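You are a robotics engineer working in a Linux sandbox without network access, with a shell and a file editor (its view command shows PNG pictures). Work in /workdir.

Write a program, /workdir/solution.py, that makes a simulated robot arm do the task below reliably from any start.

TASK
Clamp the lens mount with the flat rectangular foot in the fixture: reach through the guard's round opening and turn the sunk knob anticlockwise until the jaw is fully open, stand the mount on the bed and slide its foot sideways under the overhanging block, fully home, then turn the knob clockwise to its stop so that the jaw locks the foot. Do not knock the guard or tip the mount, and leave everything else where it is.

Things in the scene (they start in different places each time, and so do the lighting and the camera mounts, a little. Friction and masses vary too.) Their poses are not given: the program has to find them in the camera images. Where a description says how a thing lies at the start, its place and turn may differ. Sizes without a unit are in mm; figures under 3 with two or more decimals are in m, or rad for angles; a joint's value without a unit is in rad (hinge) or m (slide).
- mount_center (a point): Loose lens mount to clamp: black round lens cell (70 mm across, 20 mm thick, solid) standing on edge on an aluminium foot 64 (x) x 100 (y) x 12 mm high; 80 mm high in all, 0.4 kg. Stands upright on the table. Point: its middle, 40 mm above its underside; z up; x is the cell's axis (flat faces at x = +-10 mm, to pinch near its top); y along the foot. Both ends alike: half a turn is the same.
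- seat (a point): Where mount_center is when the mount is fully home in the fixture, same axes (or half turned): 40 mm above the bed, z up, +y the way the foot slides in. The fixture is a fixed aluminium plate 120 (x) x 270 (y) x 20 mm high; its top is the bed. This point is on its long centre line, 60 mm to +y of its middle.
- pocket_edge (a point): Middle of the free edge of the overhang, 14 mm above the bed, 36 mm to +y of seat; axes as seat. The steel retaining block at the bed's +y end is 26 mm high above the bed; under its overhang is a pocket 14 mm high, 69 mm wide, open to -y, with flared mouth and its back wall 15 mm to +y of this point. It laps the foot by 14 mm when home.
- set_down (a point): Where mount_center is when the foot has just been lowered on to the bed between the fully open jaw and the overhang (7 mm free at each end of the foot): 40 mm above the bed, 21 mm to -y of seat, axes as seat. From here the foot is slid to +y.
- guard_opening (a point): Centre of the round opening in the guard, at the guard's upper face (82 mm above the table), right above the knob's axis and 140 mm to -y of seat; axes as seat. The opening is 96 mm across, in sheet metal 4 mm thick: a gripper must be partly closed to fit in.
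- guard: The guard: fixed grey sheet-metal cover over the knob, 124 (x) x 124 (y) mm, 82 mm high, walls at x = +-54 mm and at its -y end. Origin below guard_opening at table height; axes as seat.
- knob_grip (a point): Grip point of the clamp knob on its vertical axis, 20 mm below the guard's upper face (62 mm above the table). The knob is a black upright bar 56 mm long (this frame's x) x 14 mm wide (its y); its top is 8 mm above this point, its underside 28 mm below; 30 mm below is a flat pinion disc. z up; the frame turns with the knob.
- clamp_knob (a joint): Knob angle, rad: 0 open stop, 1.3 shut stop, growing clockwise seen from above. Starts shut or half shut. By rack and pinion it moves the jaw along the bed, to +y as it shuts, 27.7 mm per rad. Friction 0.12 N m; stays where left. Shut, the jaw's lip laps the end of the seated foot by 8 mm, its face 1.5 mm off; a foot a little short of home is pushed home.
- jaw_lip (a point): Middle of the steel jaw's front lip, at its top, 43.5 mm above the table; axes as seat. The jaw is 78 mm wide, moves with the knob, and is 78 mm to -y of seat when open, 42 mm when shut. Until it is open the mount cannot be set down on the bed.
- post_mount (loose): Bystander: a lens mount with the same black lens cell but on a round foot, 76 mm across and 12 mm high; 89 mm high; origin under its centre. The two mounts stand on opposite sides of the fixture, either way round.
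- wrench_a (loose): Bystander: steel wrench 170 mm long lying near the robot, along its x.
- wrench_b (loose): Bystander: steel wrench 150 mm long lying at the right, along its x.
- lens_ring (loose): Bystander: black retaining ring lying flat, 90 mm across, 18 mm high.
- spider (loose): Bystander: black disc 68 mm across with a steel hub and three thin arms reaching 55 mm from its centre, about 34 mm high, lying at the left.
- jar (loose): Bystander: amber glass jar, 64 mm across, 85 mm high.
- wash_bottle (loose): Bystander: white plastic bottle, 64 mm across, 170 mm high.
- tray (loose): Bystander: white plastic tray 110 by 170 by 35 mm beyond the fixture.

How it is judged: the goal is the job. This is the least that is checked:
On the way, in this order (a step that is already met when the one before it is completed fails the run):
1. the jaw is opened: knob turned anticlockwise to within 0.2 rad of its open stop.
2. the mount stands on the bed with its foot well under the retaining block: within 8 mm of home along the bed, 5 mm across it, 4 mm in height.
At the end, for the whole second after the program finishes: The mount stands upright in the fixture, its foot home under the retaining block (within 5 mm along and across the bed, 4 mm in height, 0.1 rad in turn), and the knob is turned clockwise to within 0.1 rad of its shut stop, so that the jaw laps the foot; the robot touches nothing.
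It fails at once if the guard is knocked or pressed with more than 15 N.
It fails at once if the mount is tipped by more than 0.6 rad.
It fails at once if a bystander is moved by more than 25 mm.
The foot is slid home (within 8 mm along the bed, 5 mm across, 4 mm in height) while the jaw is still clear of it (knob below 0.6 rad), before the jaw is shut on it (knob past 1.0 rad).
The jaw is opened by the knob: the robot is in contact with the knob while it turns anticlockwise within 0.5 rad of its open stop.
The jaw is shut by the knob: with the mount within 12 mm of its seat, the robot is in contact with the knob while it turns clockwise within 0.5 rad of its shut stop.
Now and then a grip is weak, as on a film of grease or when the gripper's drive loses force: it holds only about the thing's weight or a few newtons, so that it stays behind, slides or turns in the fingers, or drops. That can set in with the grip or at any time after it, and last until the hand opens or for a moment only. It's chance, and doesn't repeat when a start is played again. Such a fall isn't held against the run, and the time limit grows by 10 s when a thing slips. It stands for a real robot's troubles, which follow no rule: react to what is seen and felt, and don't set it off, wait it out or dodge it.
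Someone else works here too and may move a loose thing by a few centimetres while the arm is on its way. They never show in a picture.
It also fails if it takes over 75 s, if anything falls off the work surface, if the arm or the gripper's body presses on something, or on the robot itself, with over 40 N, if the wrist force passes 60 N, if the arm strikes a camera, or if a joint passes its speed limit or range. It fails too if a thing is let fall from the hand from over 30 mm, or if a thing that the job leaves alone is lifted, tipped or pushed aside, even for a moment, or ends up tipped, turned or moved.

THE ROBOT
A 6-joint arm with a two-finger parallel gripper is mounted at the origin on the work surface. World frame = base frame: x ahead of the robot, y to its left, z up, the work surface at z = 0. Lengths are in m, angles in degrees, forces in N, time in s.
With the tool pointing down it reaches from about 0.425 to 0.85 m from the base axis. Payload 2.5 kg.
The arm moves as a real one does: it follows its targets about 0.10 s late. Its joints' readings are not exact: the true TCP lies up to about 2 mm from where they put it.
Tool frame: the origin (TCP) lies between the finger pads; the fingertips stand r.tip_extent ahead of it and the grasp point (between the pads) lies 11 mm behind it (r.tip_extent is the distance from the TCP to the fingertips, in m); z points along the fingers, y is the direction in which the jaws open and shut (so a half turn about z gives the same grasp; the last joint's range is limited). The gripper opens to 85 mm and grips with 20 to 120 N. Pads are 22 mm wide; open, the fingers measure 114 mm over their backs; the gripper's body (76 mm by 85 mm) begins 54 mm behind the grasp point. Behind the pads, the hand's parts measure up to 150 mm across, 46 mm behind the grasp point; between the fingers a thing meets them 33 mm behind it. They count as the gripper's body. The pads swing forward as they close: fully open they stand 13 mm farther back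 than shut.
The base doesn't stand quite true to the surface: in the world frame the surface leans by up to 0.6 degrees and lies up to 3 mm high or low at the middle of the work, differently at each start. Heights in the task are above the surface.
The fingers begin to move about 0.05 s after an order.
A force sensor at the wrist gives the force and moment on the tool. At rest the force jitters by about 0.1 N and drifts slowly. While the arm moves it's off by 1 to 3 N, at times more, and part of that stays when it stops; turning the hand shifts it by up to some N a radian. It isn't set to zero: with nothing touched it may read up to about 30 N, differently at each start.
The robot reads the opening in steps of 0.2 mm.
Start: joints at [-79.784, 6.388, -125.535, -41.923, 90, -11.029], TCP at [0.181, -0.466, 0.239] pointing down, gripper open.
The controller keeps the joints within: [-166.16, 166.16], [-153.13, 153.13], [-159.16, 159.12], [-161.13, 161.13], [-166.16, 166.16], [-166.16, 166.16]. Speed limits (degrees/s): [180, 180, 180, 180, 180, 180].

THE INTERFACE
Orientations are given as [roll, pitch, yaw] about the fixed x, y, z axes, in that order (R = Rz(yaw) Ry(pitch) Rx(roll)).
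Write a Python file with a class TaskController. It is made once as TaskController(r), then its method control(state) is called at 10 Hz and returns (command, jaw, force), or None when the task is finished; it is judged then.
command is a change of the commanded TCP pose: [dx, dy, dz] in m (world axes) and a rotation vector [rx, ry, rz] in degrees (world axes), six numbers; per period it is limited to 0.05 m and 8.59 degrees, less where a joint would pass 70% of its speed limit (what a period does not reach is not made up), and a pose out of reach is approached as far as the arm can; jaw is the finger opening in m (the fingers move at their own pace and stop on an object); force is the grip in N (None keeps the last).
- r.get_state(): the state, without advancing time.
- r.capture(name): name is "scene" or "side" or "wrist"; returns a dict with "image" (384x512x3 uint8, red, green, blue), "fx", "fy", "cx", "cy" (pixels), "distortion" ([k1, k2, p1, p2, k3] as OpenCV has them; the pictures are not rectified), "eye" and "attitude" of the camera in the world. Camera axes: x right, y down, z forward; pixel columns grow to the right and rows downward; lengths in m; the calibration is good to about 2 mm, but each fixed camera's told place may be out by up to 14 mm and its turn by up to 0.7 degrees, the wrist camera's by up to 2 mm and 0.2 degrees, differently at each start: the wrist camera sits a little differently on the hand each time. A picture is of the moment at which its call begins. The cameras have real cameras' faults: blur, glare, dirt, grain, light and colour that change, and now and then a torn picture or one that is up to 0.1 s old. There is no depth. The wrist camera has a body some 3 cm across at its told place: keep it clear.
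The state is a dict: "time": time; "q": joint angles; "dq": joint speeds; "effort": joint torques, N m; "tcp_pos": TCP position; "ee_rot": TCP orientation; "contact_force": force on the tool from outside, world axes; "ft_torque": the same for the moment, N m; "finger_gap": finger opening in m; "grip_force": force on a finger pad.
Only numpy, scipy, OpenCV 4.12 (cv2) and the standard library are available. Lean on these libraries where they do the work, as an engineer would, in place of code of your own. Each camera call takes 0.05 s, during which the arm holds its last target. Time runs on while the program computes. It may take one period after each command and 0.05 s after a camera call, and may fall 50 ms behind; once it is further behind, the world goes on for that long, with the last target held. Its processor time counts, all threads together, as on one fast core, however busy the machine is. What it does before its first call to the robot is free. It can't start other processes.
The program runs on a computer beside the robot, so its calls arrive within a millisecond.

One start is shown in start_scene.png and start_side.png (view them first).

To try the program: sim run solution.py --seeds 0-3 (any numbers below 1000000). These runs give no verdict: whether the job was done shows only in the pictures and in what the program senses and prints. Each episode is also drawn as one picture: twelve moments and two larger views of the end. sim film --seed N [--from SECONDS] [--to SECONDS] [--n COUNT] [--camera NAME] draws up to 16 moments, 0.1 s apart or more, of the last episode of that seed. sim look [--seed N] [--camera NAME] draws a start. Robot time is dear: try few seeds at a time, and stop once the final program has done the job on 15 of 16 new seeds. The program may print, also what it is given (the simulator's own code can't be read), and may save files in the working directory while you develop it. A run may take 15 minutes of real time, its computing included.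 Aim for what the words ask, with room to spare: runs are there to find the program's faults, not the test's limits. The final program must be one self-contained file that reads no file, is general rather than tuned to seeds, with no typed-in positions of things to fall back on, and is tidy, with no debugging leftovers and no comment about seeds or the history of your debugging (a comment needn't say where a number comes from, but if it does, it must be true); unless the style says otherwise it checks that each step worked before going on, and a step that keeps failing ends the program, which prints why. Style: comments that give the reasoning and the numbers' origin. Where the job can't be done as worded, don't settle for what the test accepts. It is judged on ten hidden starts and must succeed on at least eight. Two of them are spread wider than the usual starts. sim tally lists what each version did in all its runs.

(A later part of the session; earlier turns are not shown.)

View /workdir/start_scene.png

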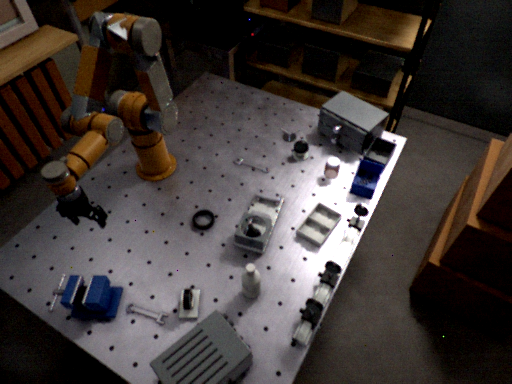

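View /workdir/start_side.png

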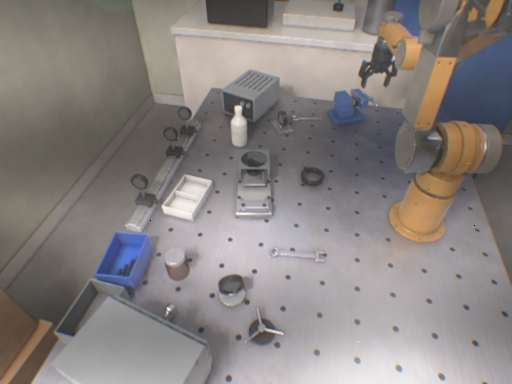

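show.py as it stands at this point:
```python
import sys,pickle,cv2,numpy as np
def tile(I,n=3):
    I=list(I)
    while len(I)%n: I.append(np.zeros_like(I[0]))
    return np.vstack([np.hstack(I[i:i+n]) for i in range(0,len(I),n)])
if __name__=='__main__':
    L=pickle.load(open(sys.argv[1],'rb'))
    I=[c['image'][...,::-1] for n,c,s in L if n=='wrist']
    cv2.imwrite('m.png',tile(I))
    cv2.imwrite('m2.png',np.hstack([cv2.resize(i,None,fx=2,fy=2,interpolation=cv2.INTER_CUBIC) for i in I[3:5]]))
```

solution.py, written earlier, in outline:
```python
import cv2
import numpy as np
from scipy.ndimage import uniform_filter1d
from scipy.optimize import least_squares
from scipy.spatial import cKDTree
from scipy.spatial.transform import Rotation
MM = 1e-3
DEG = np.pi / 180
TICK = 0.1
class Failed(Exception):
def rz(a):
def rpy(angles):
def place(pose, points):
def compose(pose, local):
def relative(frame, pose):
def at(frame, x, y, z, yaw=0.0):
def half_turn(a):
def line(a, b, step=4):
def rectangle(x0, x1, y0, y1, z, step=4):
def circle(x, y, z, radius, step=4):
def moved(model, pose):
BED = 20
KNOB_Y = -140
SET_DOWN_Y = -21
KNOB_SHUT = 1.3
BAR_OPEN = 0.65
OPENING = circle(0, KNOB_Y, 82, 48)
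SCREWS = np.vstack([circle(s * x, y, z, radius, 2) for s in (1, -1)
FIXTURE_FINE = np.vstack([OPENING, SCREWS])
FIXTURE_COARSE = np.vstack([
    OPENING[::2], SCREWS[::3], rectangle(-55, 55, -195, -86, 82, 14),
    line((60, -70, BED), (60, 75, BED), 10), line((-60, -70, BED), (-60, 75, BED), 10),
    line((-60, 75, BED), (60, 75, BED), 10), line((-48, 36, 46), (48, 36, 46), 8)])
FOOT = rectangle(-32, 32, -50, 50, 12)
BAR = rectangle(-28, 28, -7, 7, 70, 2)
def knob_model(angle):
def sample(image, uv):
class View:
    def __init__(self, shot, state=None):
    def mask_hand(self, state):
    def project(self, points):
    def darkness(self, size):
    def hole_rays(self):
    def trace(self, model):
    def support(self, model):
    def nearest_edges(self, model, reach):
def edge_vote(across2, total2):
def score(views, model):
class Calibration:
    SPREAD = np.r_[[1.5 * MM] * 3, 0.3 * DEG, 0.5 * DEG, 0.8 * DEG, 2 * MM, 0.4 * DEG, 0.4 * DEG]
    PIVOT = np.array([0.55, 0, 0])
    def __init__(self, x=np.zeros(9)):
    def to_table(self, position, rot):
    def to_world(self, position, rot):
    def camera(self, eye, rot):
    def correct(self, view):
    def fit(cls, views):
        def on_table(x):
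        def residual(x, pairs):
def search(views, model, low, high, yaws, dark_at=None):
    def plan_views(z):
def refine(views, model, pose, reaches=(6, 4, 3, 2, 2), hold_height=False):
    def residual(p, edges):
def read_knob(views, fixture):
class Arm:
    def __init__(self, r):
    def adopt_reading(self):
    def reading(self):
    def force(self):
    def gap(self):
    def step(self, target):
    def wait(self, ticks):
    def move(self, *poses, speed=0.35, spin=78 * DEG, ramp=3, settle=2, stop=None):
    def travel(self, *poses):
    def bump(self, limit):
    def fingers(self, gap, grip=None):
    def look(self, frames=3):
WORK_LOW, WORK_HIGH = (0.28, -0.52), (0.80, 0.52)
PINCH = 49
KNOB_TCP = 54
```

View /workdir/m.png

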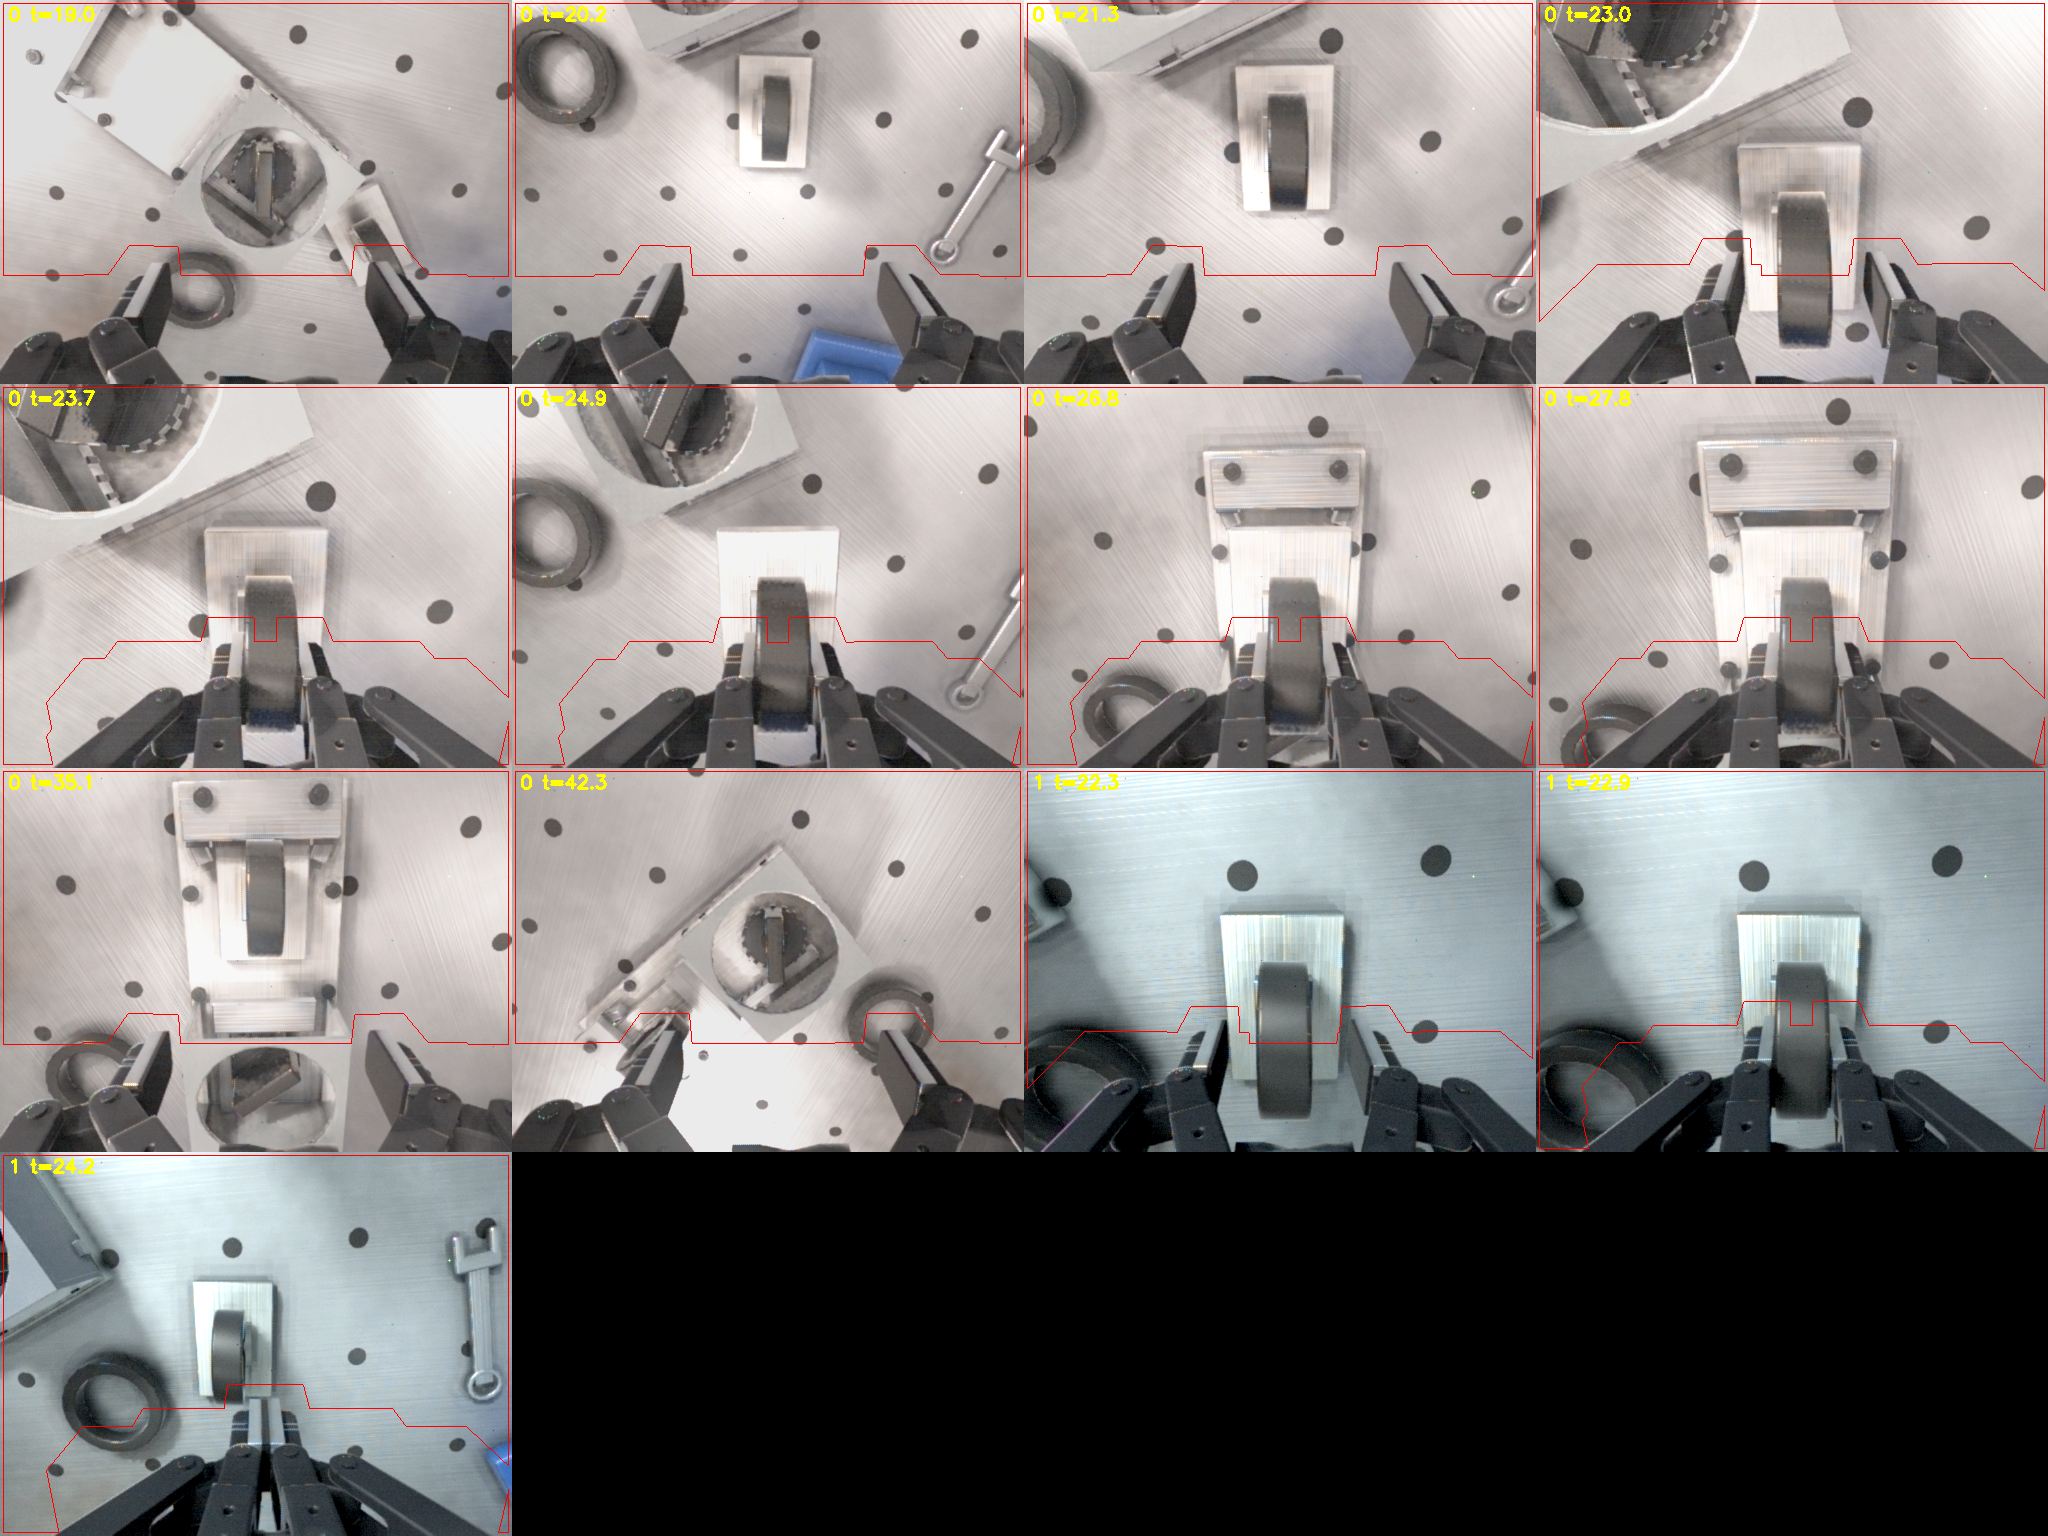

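```bash
cd /workdir; cat > t4.py <<'E'
from solution import *; from show import *
np.set_printoptions(suppress=True,precision=3)
def find_upright(views, maps, heights):
    gx,gy=np.meshgrid(np.arange(.28,.85,.005),np.arange(-.52,.52,.005))
    e=np.array([[sample(m,v.project(np.dstack([gx,gy,0*gx+z*MM]))) for z in heights] for v,m in zip(views,maps)])
    tot=np.exp(np.log(np.maximum(e,.02)).mean((0,1))); tot=cv2.GaussianBlur(tot,(0,0),2); k=tot.argmax()
    p=np.array([gx.flat[k],gy.flat[k]]); t2=tot[np.hypot(gx-p[0],gy-p[1])>.1].max()
    return p,tot.max(),t2
def rel(f):
    small=cv2.resize(f,None,fx=.125,fy=.125,interpolation=cv2.INTER_AREA)
    from scipy.ndimage import median_filter
    return f-cv2.resize(median_filter(small,7),f.shape[::-1])
out=[]
for s in range(12):
    L=pickle.load(open(f'data/s{s}.pkl','rb')); V=[View(c) for n,c,_ in L[:2]]; W=[View(c,st) for n,c,st in L[2:]]
    b=find_upright(V,[rel(v.log) for v in V],range(15,150,15))
    j=find_upright(V,[rel(np.log((v.rgb[...,0]+10)/(v.rgb[...,1]+10))) for v in V],(0,10,20,30))
    pm=search(W,circle(0,0,12,38,3),WORK_LOW,WORK_HIGH,[0],.08)
    print(s,b[0],'%.2f %.2f'%b[1:],j[0],'%.2f %.2f'%j[1:],pm)
    for v in V:
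        im=v.rgb[...,::-1].astype(np.uint8).copy()
        for p,col in((b[0],(0,255,0)),(j[0],(0,255,255)),(pm[0],(0,0,255))):
            for u in v.project(circle(p[0]*1e3,p[1]*1e3,0,32,12)[:,:3]): cv2.circle(im,tuple(u.astype(int).tolist()),1,col,-1)
        out.append(im[70:340,90:420])
cv2.imwrite('m.png',tile(out,6))
E
python3 t4.py
```

View /workdir/m.png

```text
0 [ 0.73 -0.28] 0.20 0.20 [0.725 0.365] 0.08 0.04 (array([0.532, 0.377, 0.   , 0.   ]), np.float64(0.5451898734177215))
1 [ 0.705 -0.275] 0.35 0.23 [0.69 0.29] 0.26 0.04 (array([0.388, 0.498, 0.   , 0.   ]), np.float64(0.539873417721519))
2 [0.75 0.41] 0.20 0.19 [0.695 0.395] 0.18 0.03 (array([0.548, 0.387, 0.   , 0.   ]), np.float64(0.6227848101265823))
3 [ 0.715 -0.295] 0.22 0.15 [0.705 0.31 ] 0.25 0.08 (array([0.488, 0.295, 0.   , 0.   ]), np.float64(0.5494936708860759))
4 [ 0.725 -0.225] 0.17 0.15 [0.685 0.365] 0.21 0.05 (array([0.542, 0.295, 0.   , 0.   ]), np.float64(0.5941772151898734))
5 [ 0.69 -0.31] 0.37 0.18 [0.745 0.235] 0.15 0.09 (array([0.398, 0.49 , 0.   , 0.   ]), np.float64(0.5587341772151899))
6 [ 0.69 -0.2 ] 0.27 0.26 [0.69 0.32] 0.27 0.05 (array([ 0.39, -0.21,  0.  ,  0.  ]), np.float64(0.6927848101265822))
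7 [ 0.705 -0.315] 0.17 0.15 [0.72  0.295] 0.14 0.04 (array([0.498, 0.373, 0.   , 0.   ]), np.float64(0.5532911392405063))
8 [ 0.73  -0.445] 0.25 0.16 [0.675 0.26 ] 0.11 0.04 (array([ 0.43 , -0.335,  0.   ,  0.   ]), np.float64(0.6058227848101265))
9 [ 0.71 -0.29] 0.23 0.16 [0.69 0.39] 0.19 0.06 (array([ 0.398, -0.168,  0.   ,  0.   ]), np.float64(0.5024050632911392))
10 [ 0.675 -0.245] 0.25 0.13 [0.71  0.335] 0.08 0.04 (array([0.43 , 0.502, 0.   , 0.   ]), np.float64(0.5608860759493671))
11 [0.76 0.36] 0.25 0.17 [0.69  0.305] 0.17 0.06 (array([ 0.398, -0.193,  0.   ,  0.   ]), np.float64(0.5362025316455696))
```

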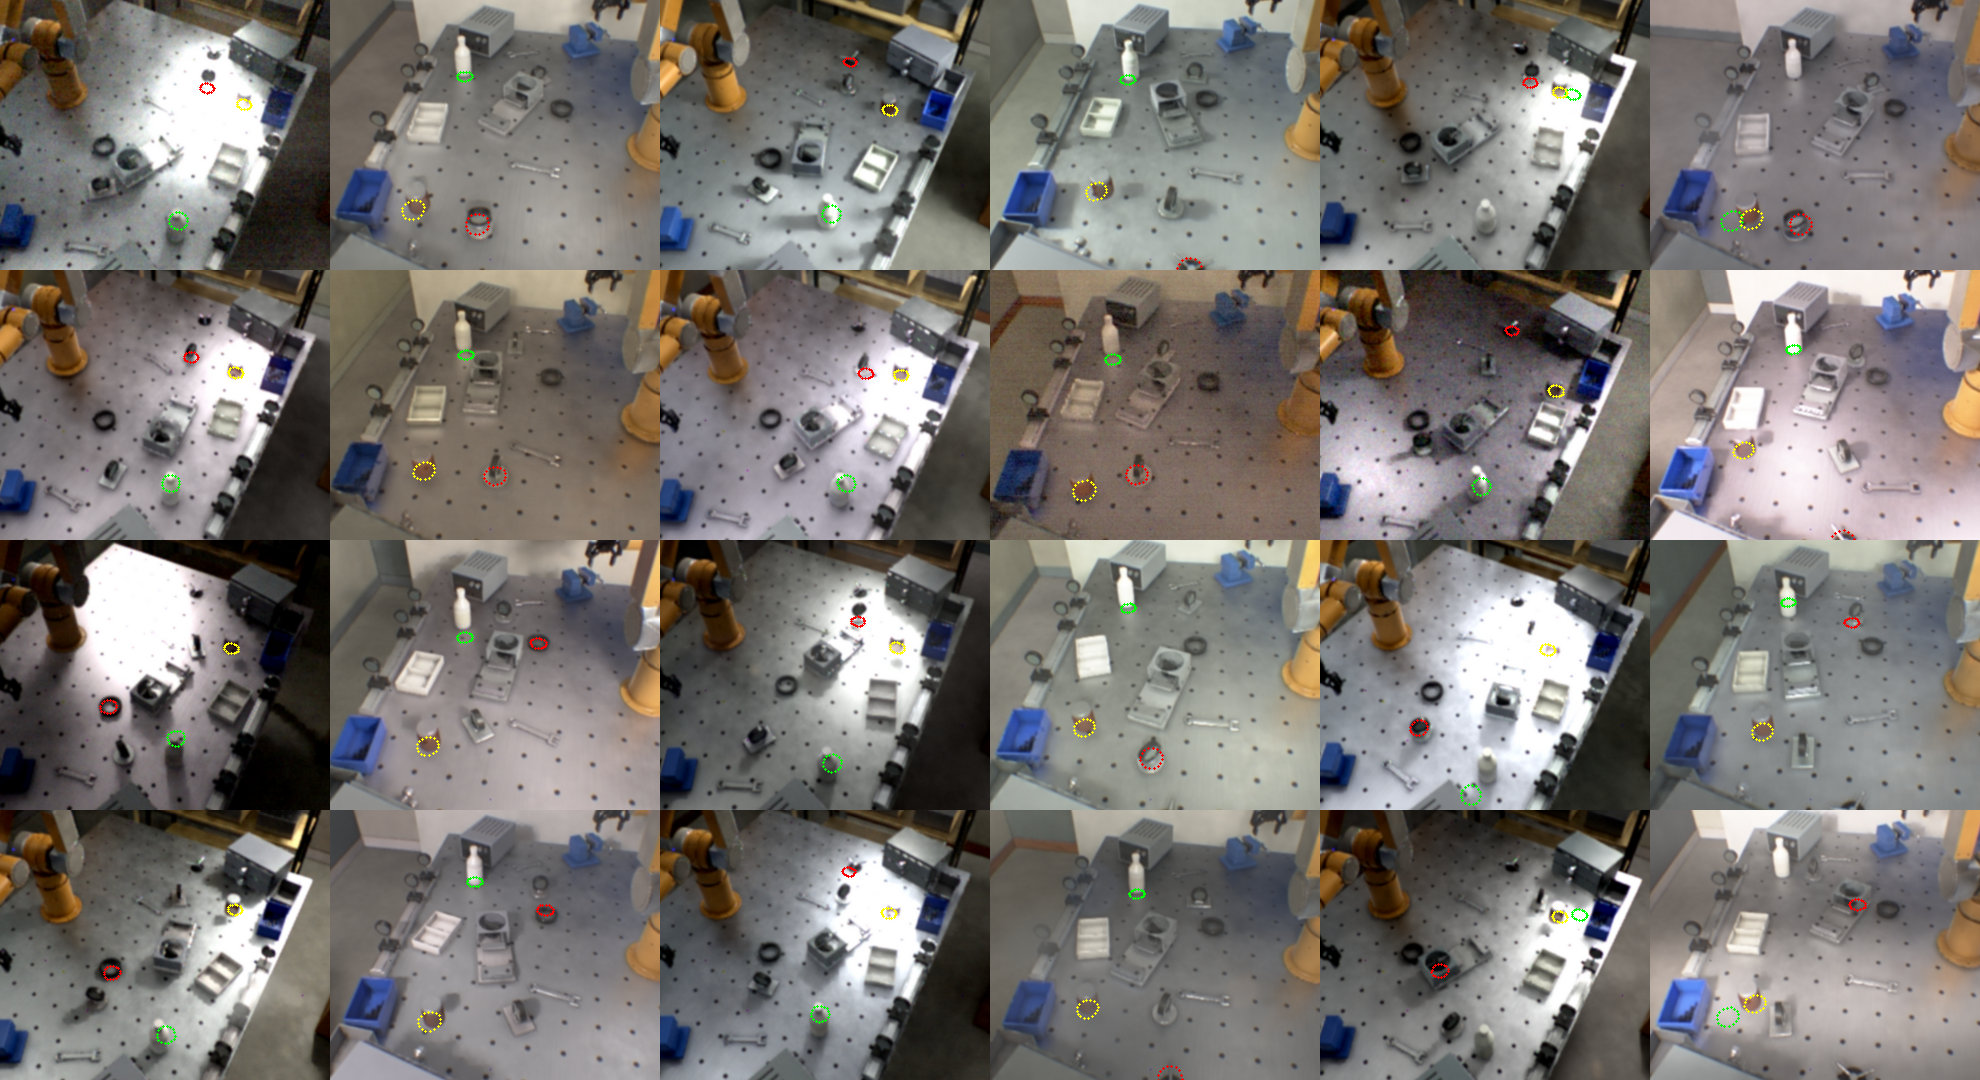

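```bash
cd /workdir; cat > t4.py <<'E'
from solution import *; from show import *
np.set_printoptions(suppress=True,precision=3)
def find_column(view, feature, height):
    x, y = np.meshgrid(*[np.arange(a, b, 6 * MM) for a, b in zip(WORK_LOW, WORK_HIGH)])
    base = np.dstack([x, y, np.zeros_like(x)])
    front = (view.eye - base) * [1, 1, 0]
    front /= np.linalg.norm(front, axis=2, keepdims=True)
    side = np.cross(front, [0, 0, 1])
    def read(ahead, aside, z):
        return sample(feature, view.project(base + (ahead * front + aside * side + [0, 0, z]) * MM))
    levels = np.linspace(6, height, 6)
    inside = np.array([np.mean([read(26, a, z) for a in (-15, 0, 15)],0) for z in levels])
    beside = np.array([np.maximum(read(26, -50, z), read(26, 50, z)) for z in levels])
    contrast = np.median(inside - beside, axis=0) + inside.min(axis=0) - read(48, 0, 0)
    k=contrast.argmax(); p=np.array([x.flat[k],y.flat[k]])
    return p,contrast.max(),contrast[np.hypot(x-p[0],y-p[1])>.1].max()
out=[]
for s in range(12):
    L=pickle.load(open(f'data/s{s}.pkl','rb')); v=View(L[1][1]); W=[View(c,st) for n,c,st in L[2:]]
    b=find_column(v,v.log,130)
    j=find_column(v,np.log((v.rgb[...,0]+10)/(v.rgb[...,1]+10)),55)
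    print(s,b[0],'%.2f %.2f'%b[1:],j[0],'%.2f %.2f'%j[1:])
    for v in (v,W[1]):
        im=v.rgb[...,::-1].astype(np.uint8).copy()
        for p,col in((b[0],(0,255,0)),(j[0],(0,255,255))):
            for u in v.project(circle(p[0]*1e3,p[1]*1e3,0,32,12)[:,:3]): cv2.circle(im,tuple(u.astype(int).tolist()),1,col,-1)
        out.append(im[:310])
cv2.imwrite('m.png',tile(out,4))
E
python3 t4.py
```

View /workdir/m.png

```text
0 [ 0.742 -0.322] 1.16 0.83 [0.718 0.344] 0.38 0.10
1 [0.352 0.446] 1.14 0.97 [0.682 0.278] 0.34 0.15
2 [ 0.724 -0.328] 1.19 0.99 [0.712 0.38 ] 0.66 0.12
3 [0.46 0.5 ] 0.94 0.93 [0.712 0.302] 0.53 0.11
4 [0.352 0.482] 0.97 0.86 [0.694 0.356] 0.55 0.32
5 [ 0.694 -0.316] 1.05 0.89 [0.748 0.23 ] 0.25 0.16
6 [ 0.718 -0.292] 1.36 0.91 [0.688 0.302] 0.46 0.15
7 [ 0.724 -0.358] 1.33 0.81 [0.73  0.278] 0.52 0.10
8 [ 0.712 -0.376] 1.15 0.84 [0.676 0.242] 0.51 0.13
9 [ 0.712 -0.304] 1.30 0.87 [0.688 0.374] 0.37 0.14
10 [ 0.694 -0.292] 1.22 0.61 [0.718 0.32 ] 0.24 0.11
11 [ 0.742 -0.376] 1.03 0.90 [0.712 0.302] 0.44 0.15
```

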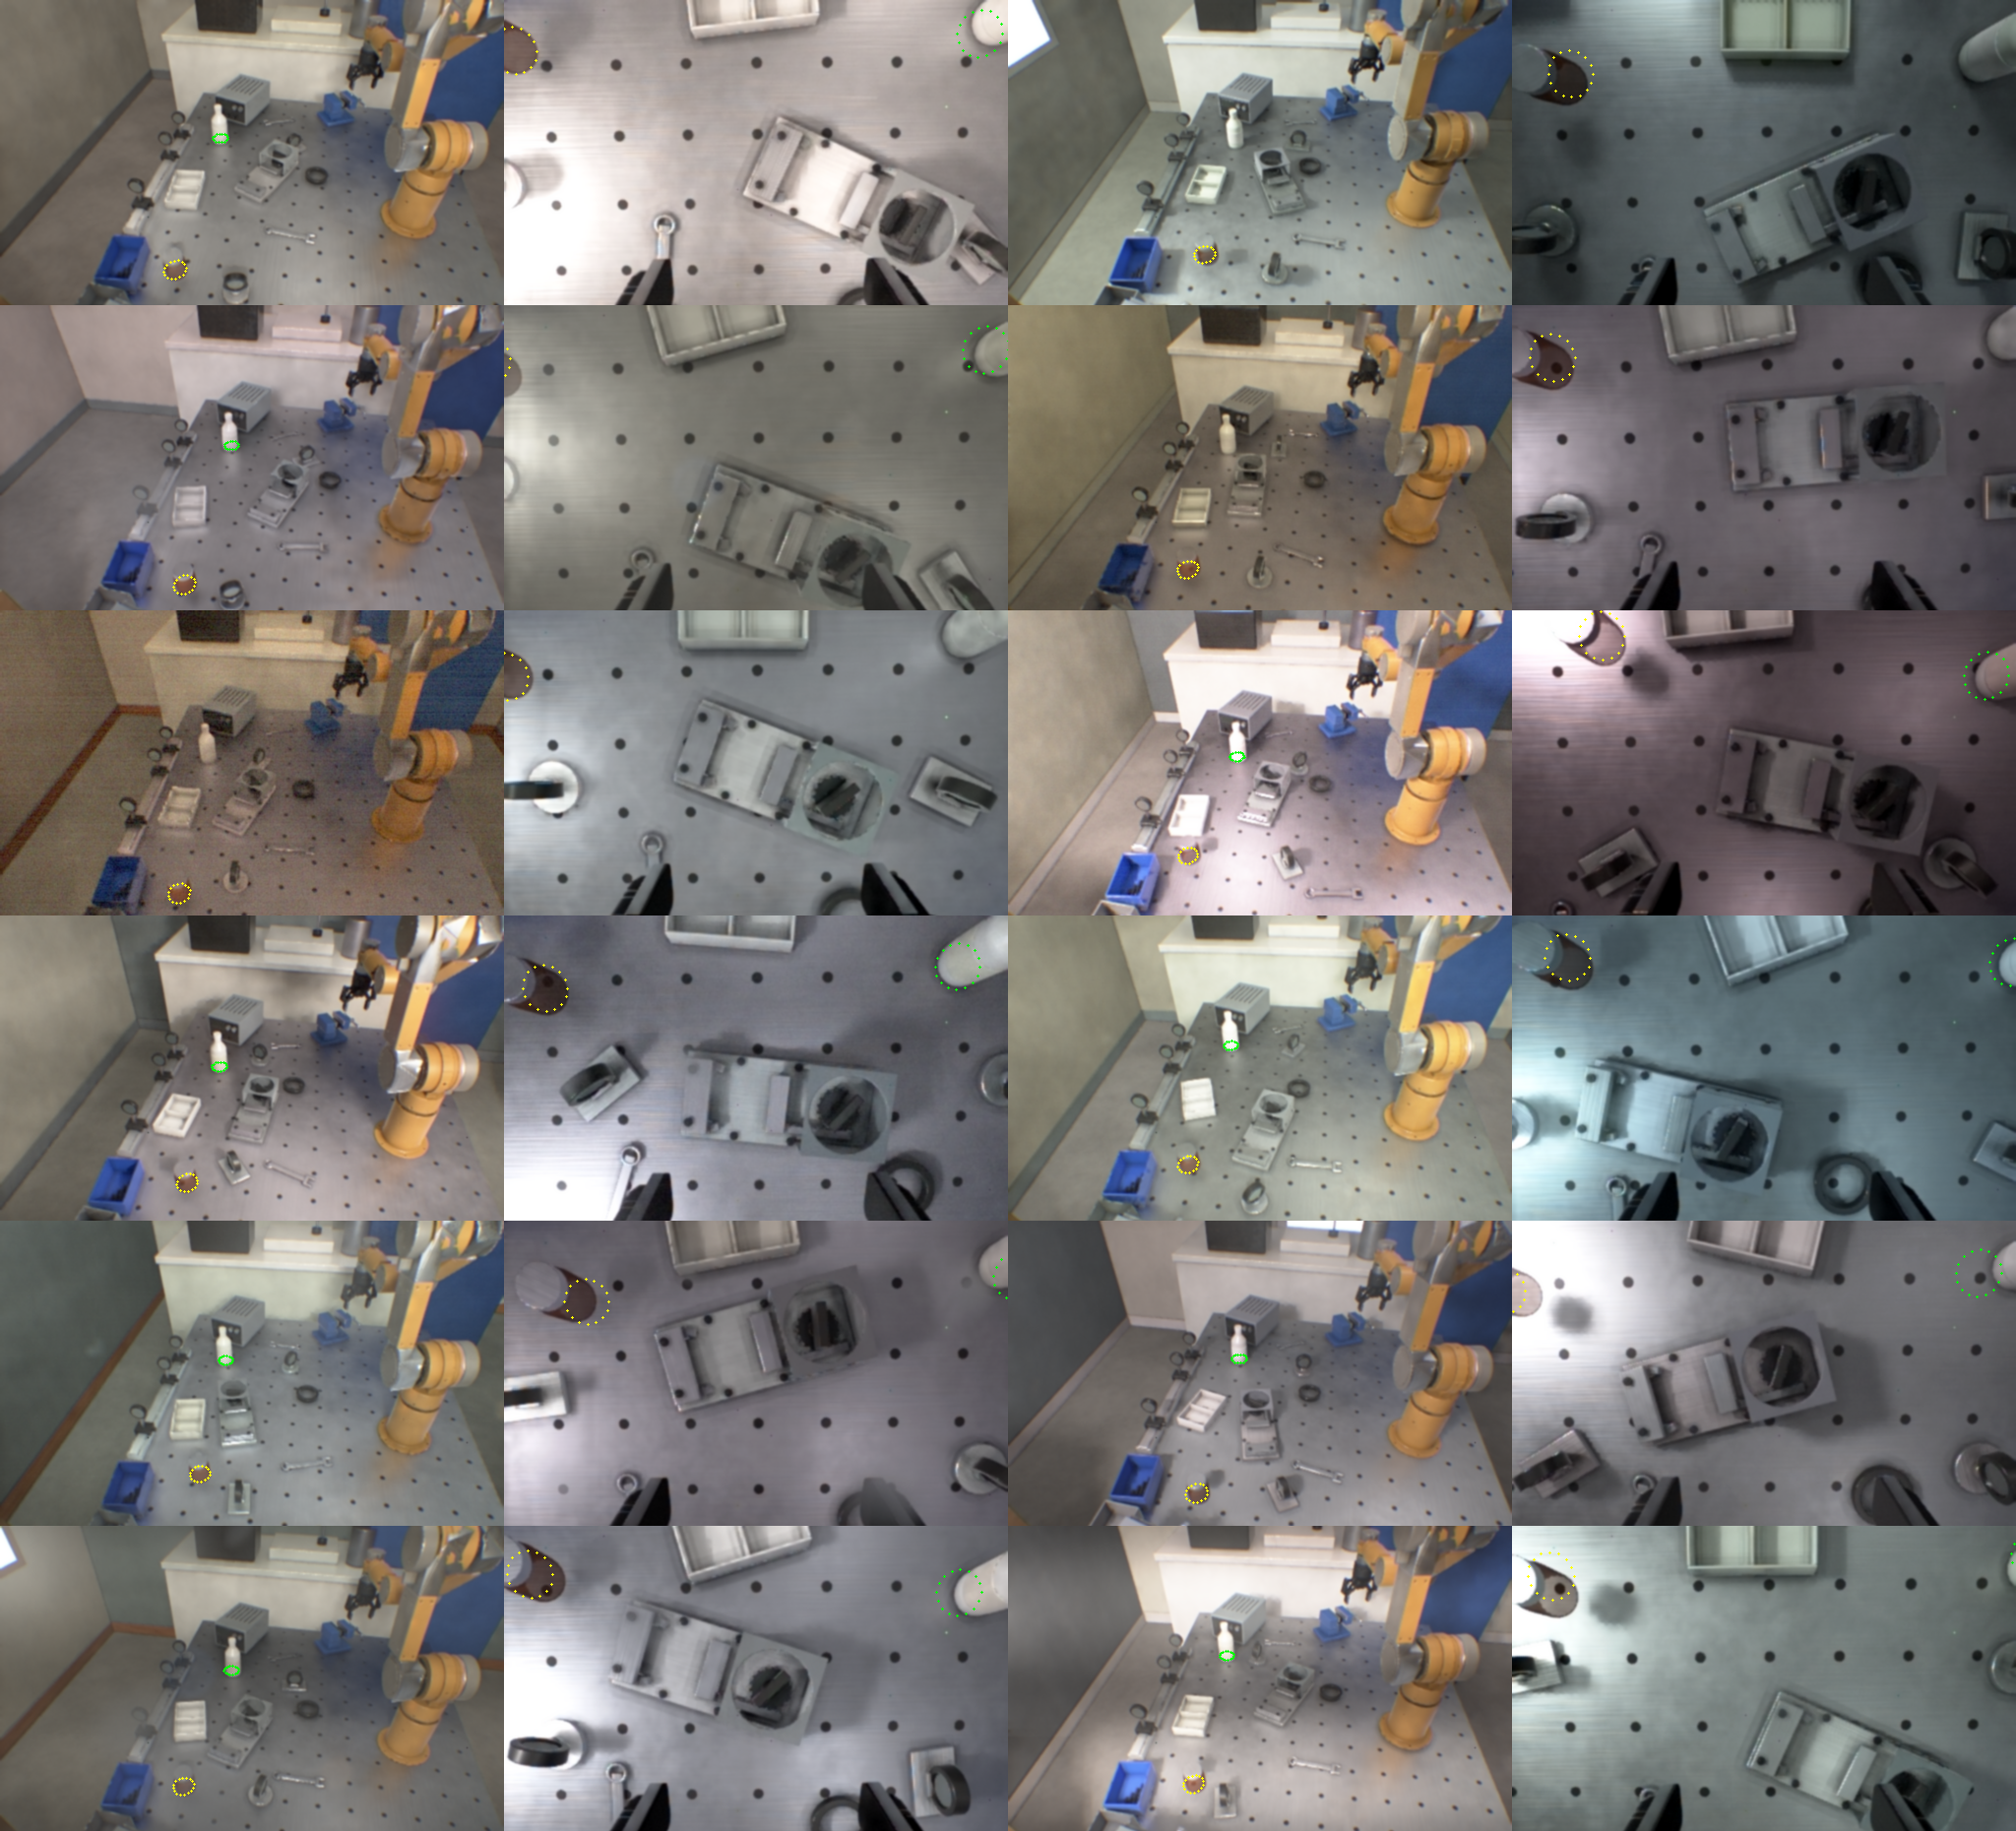

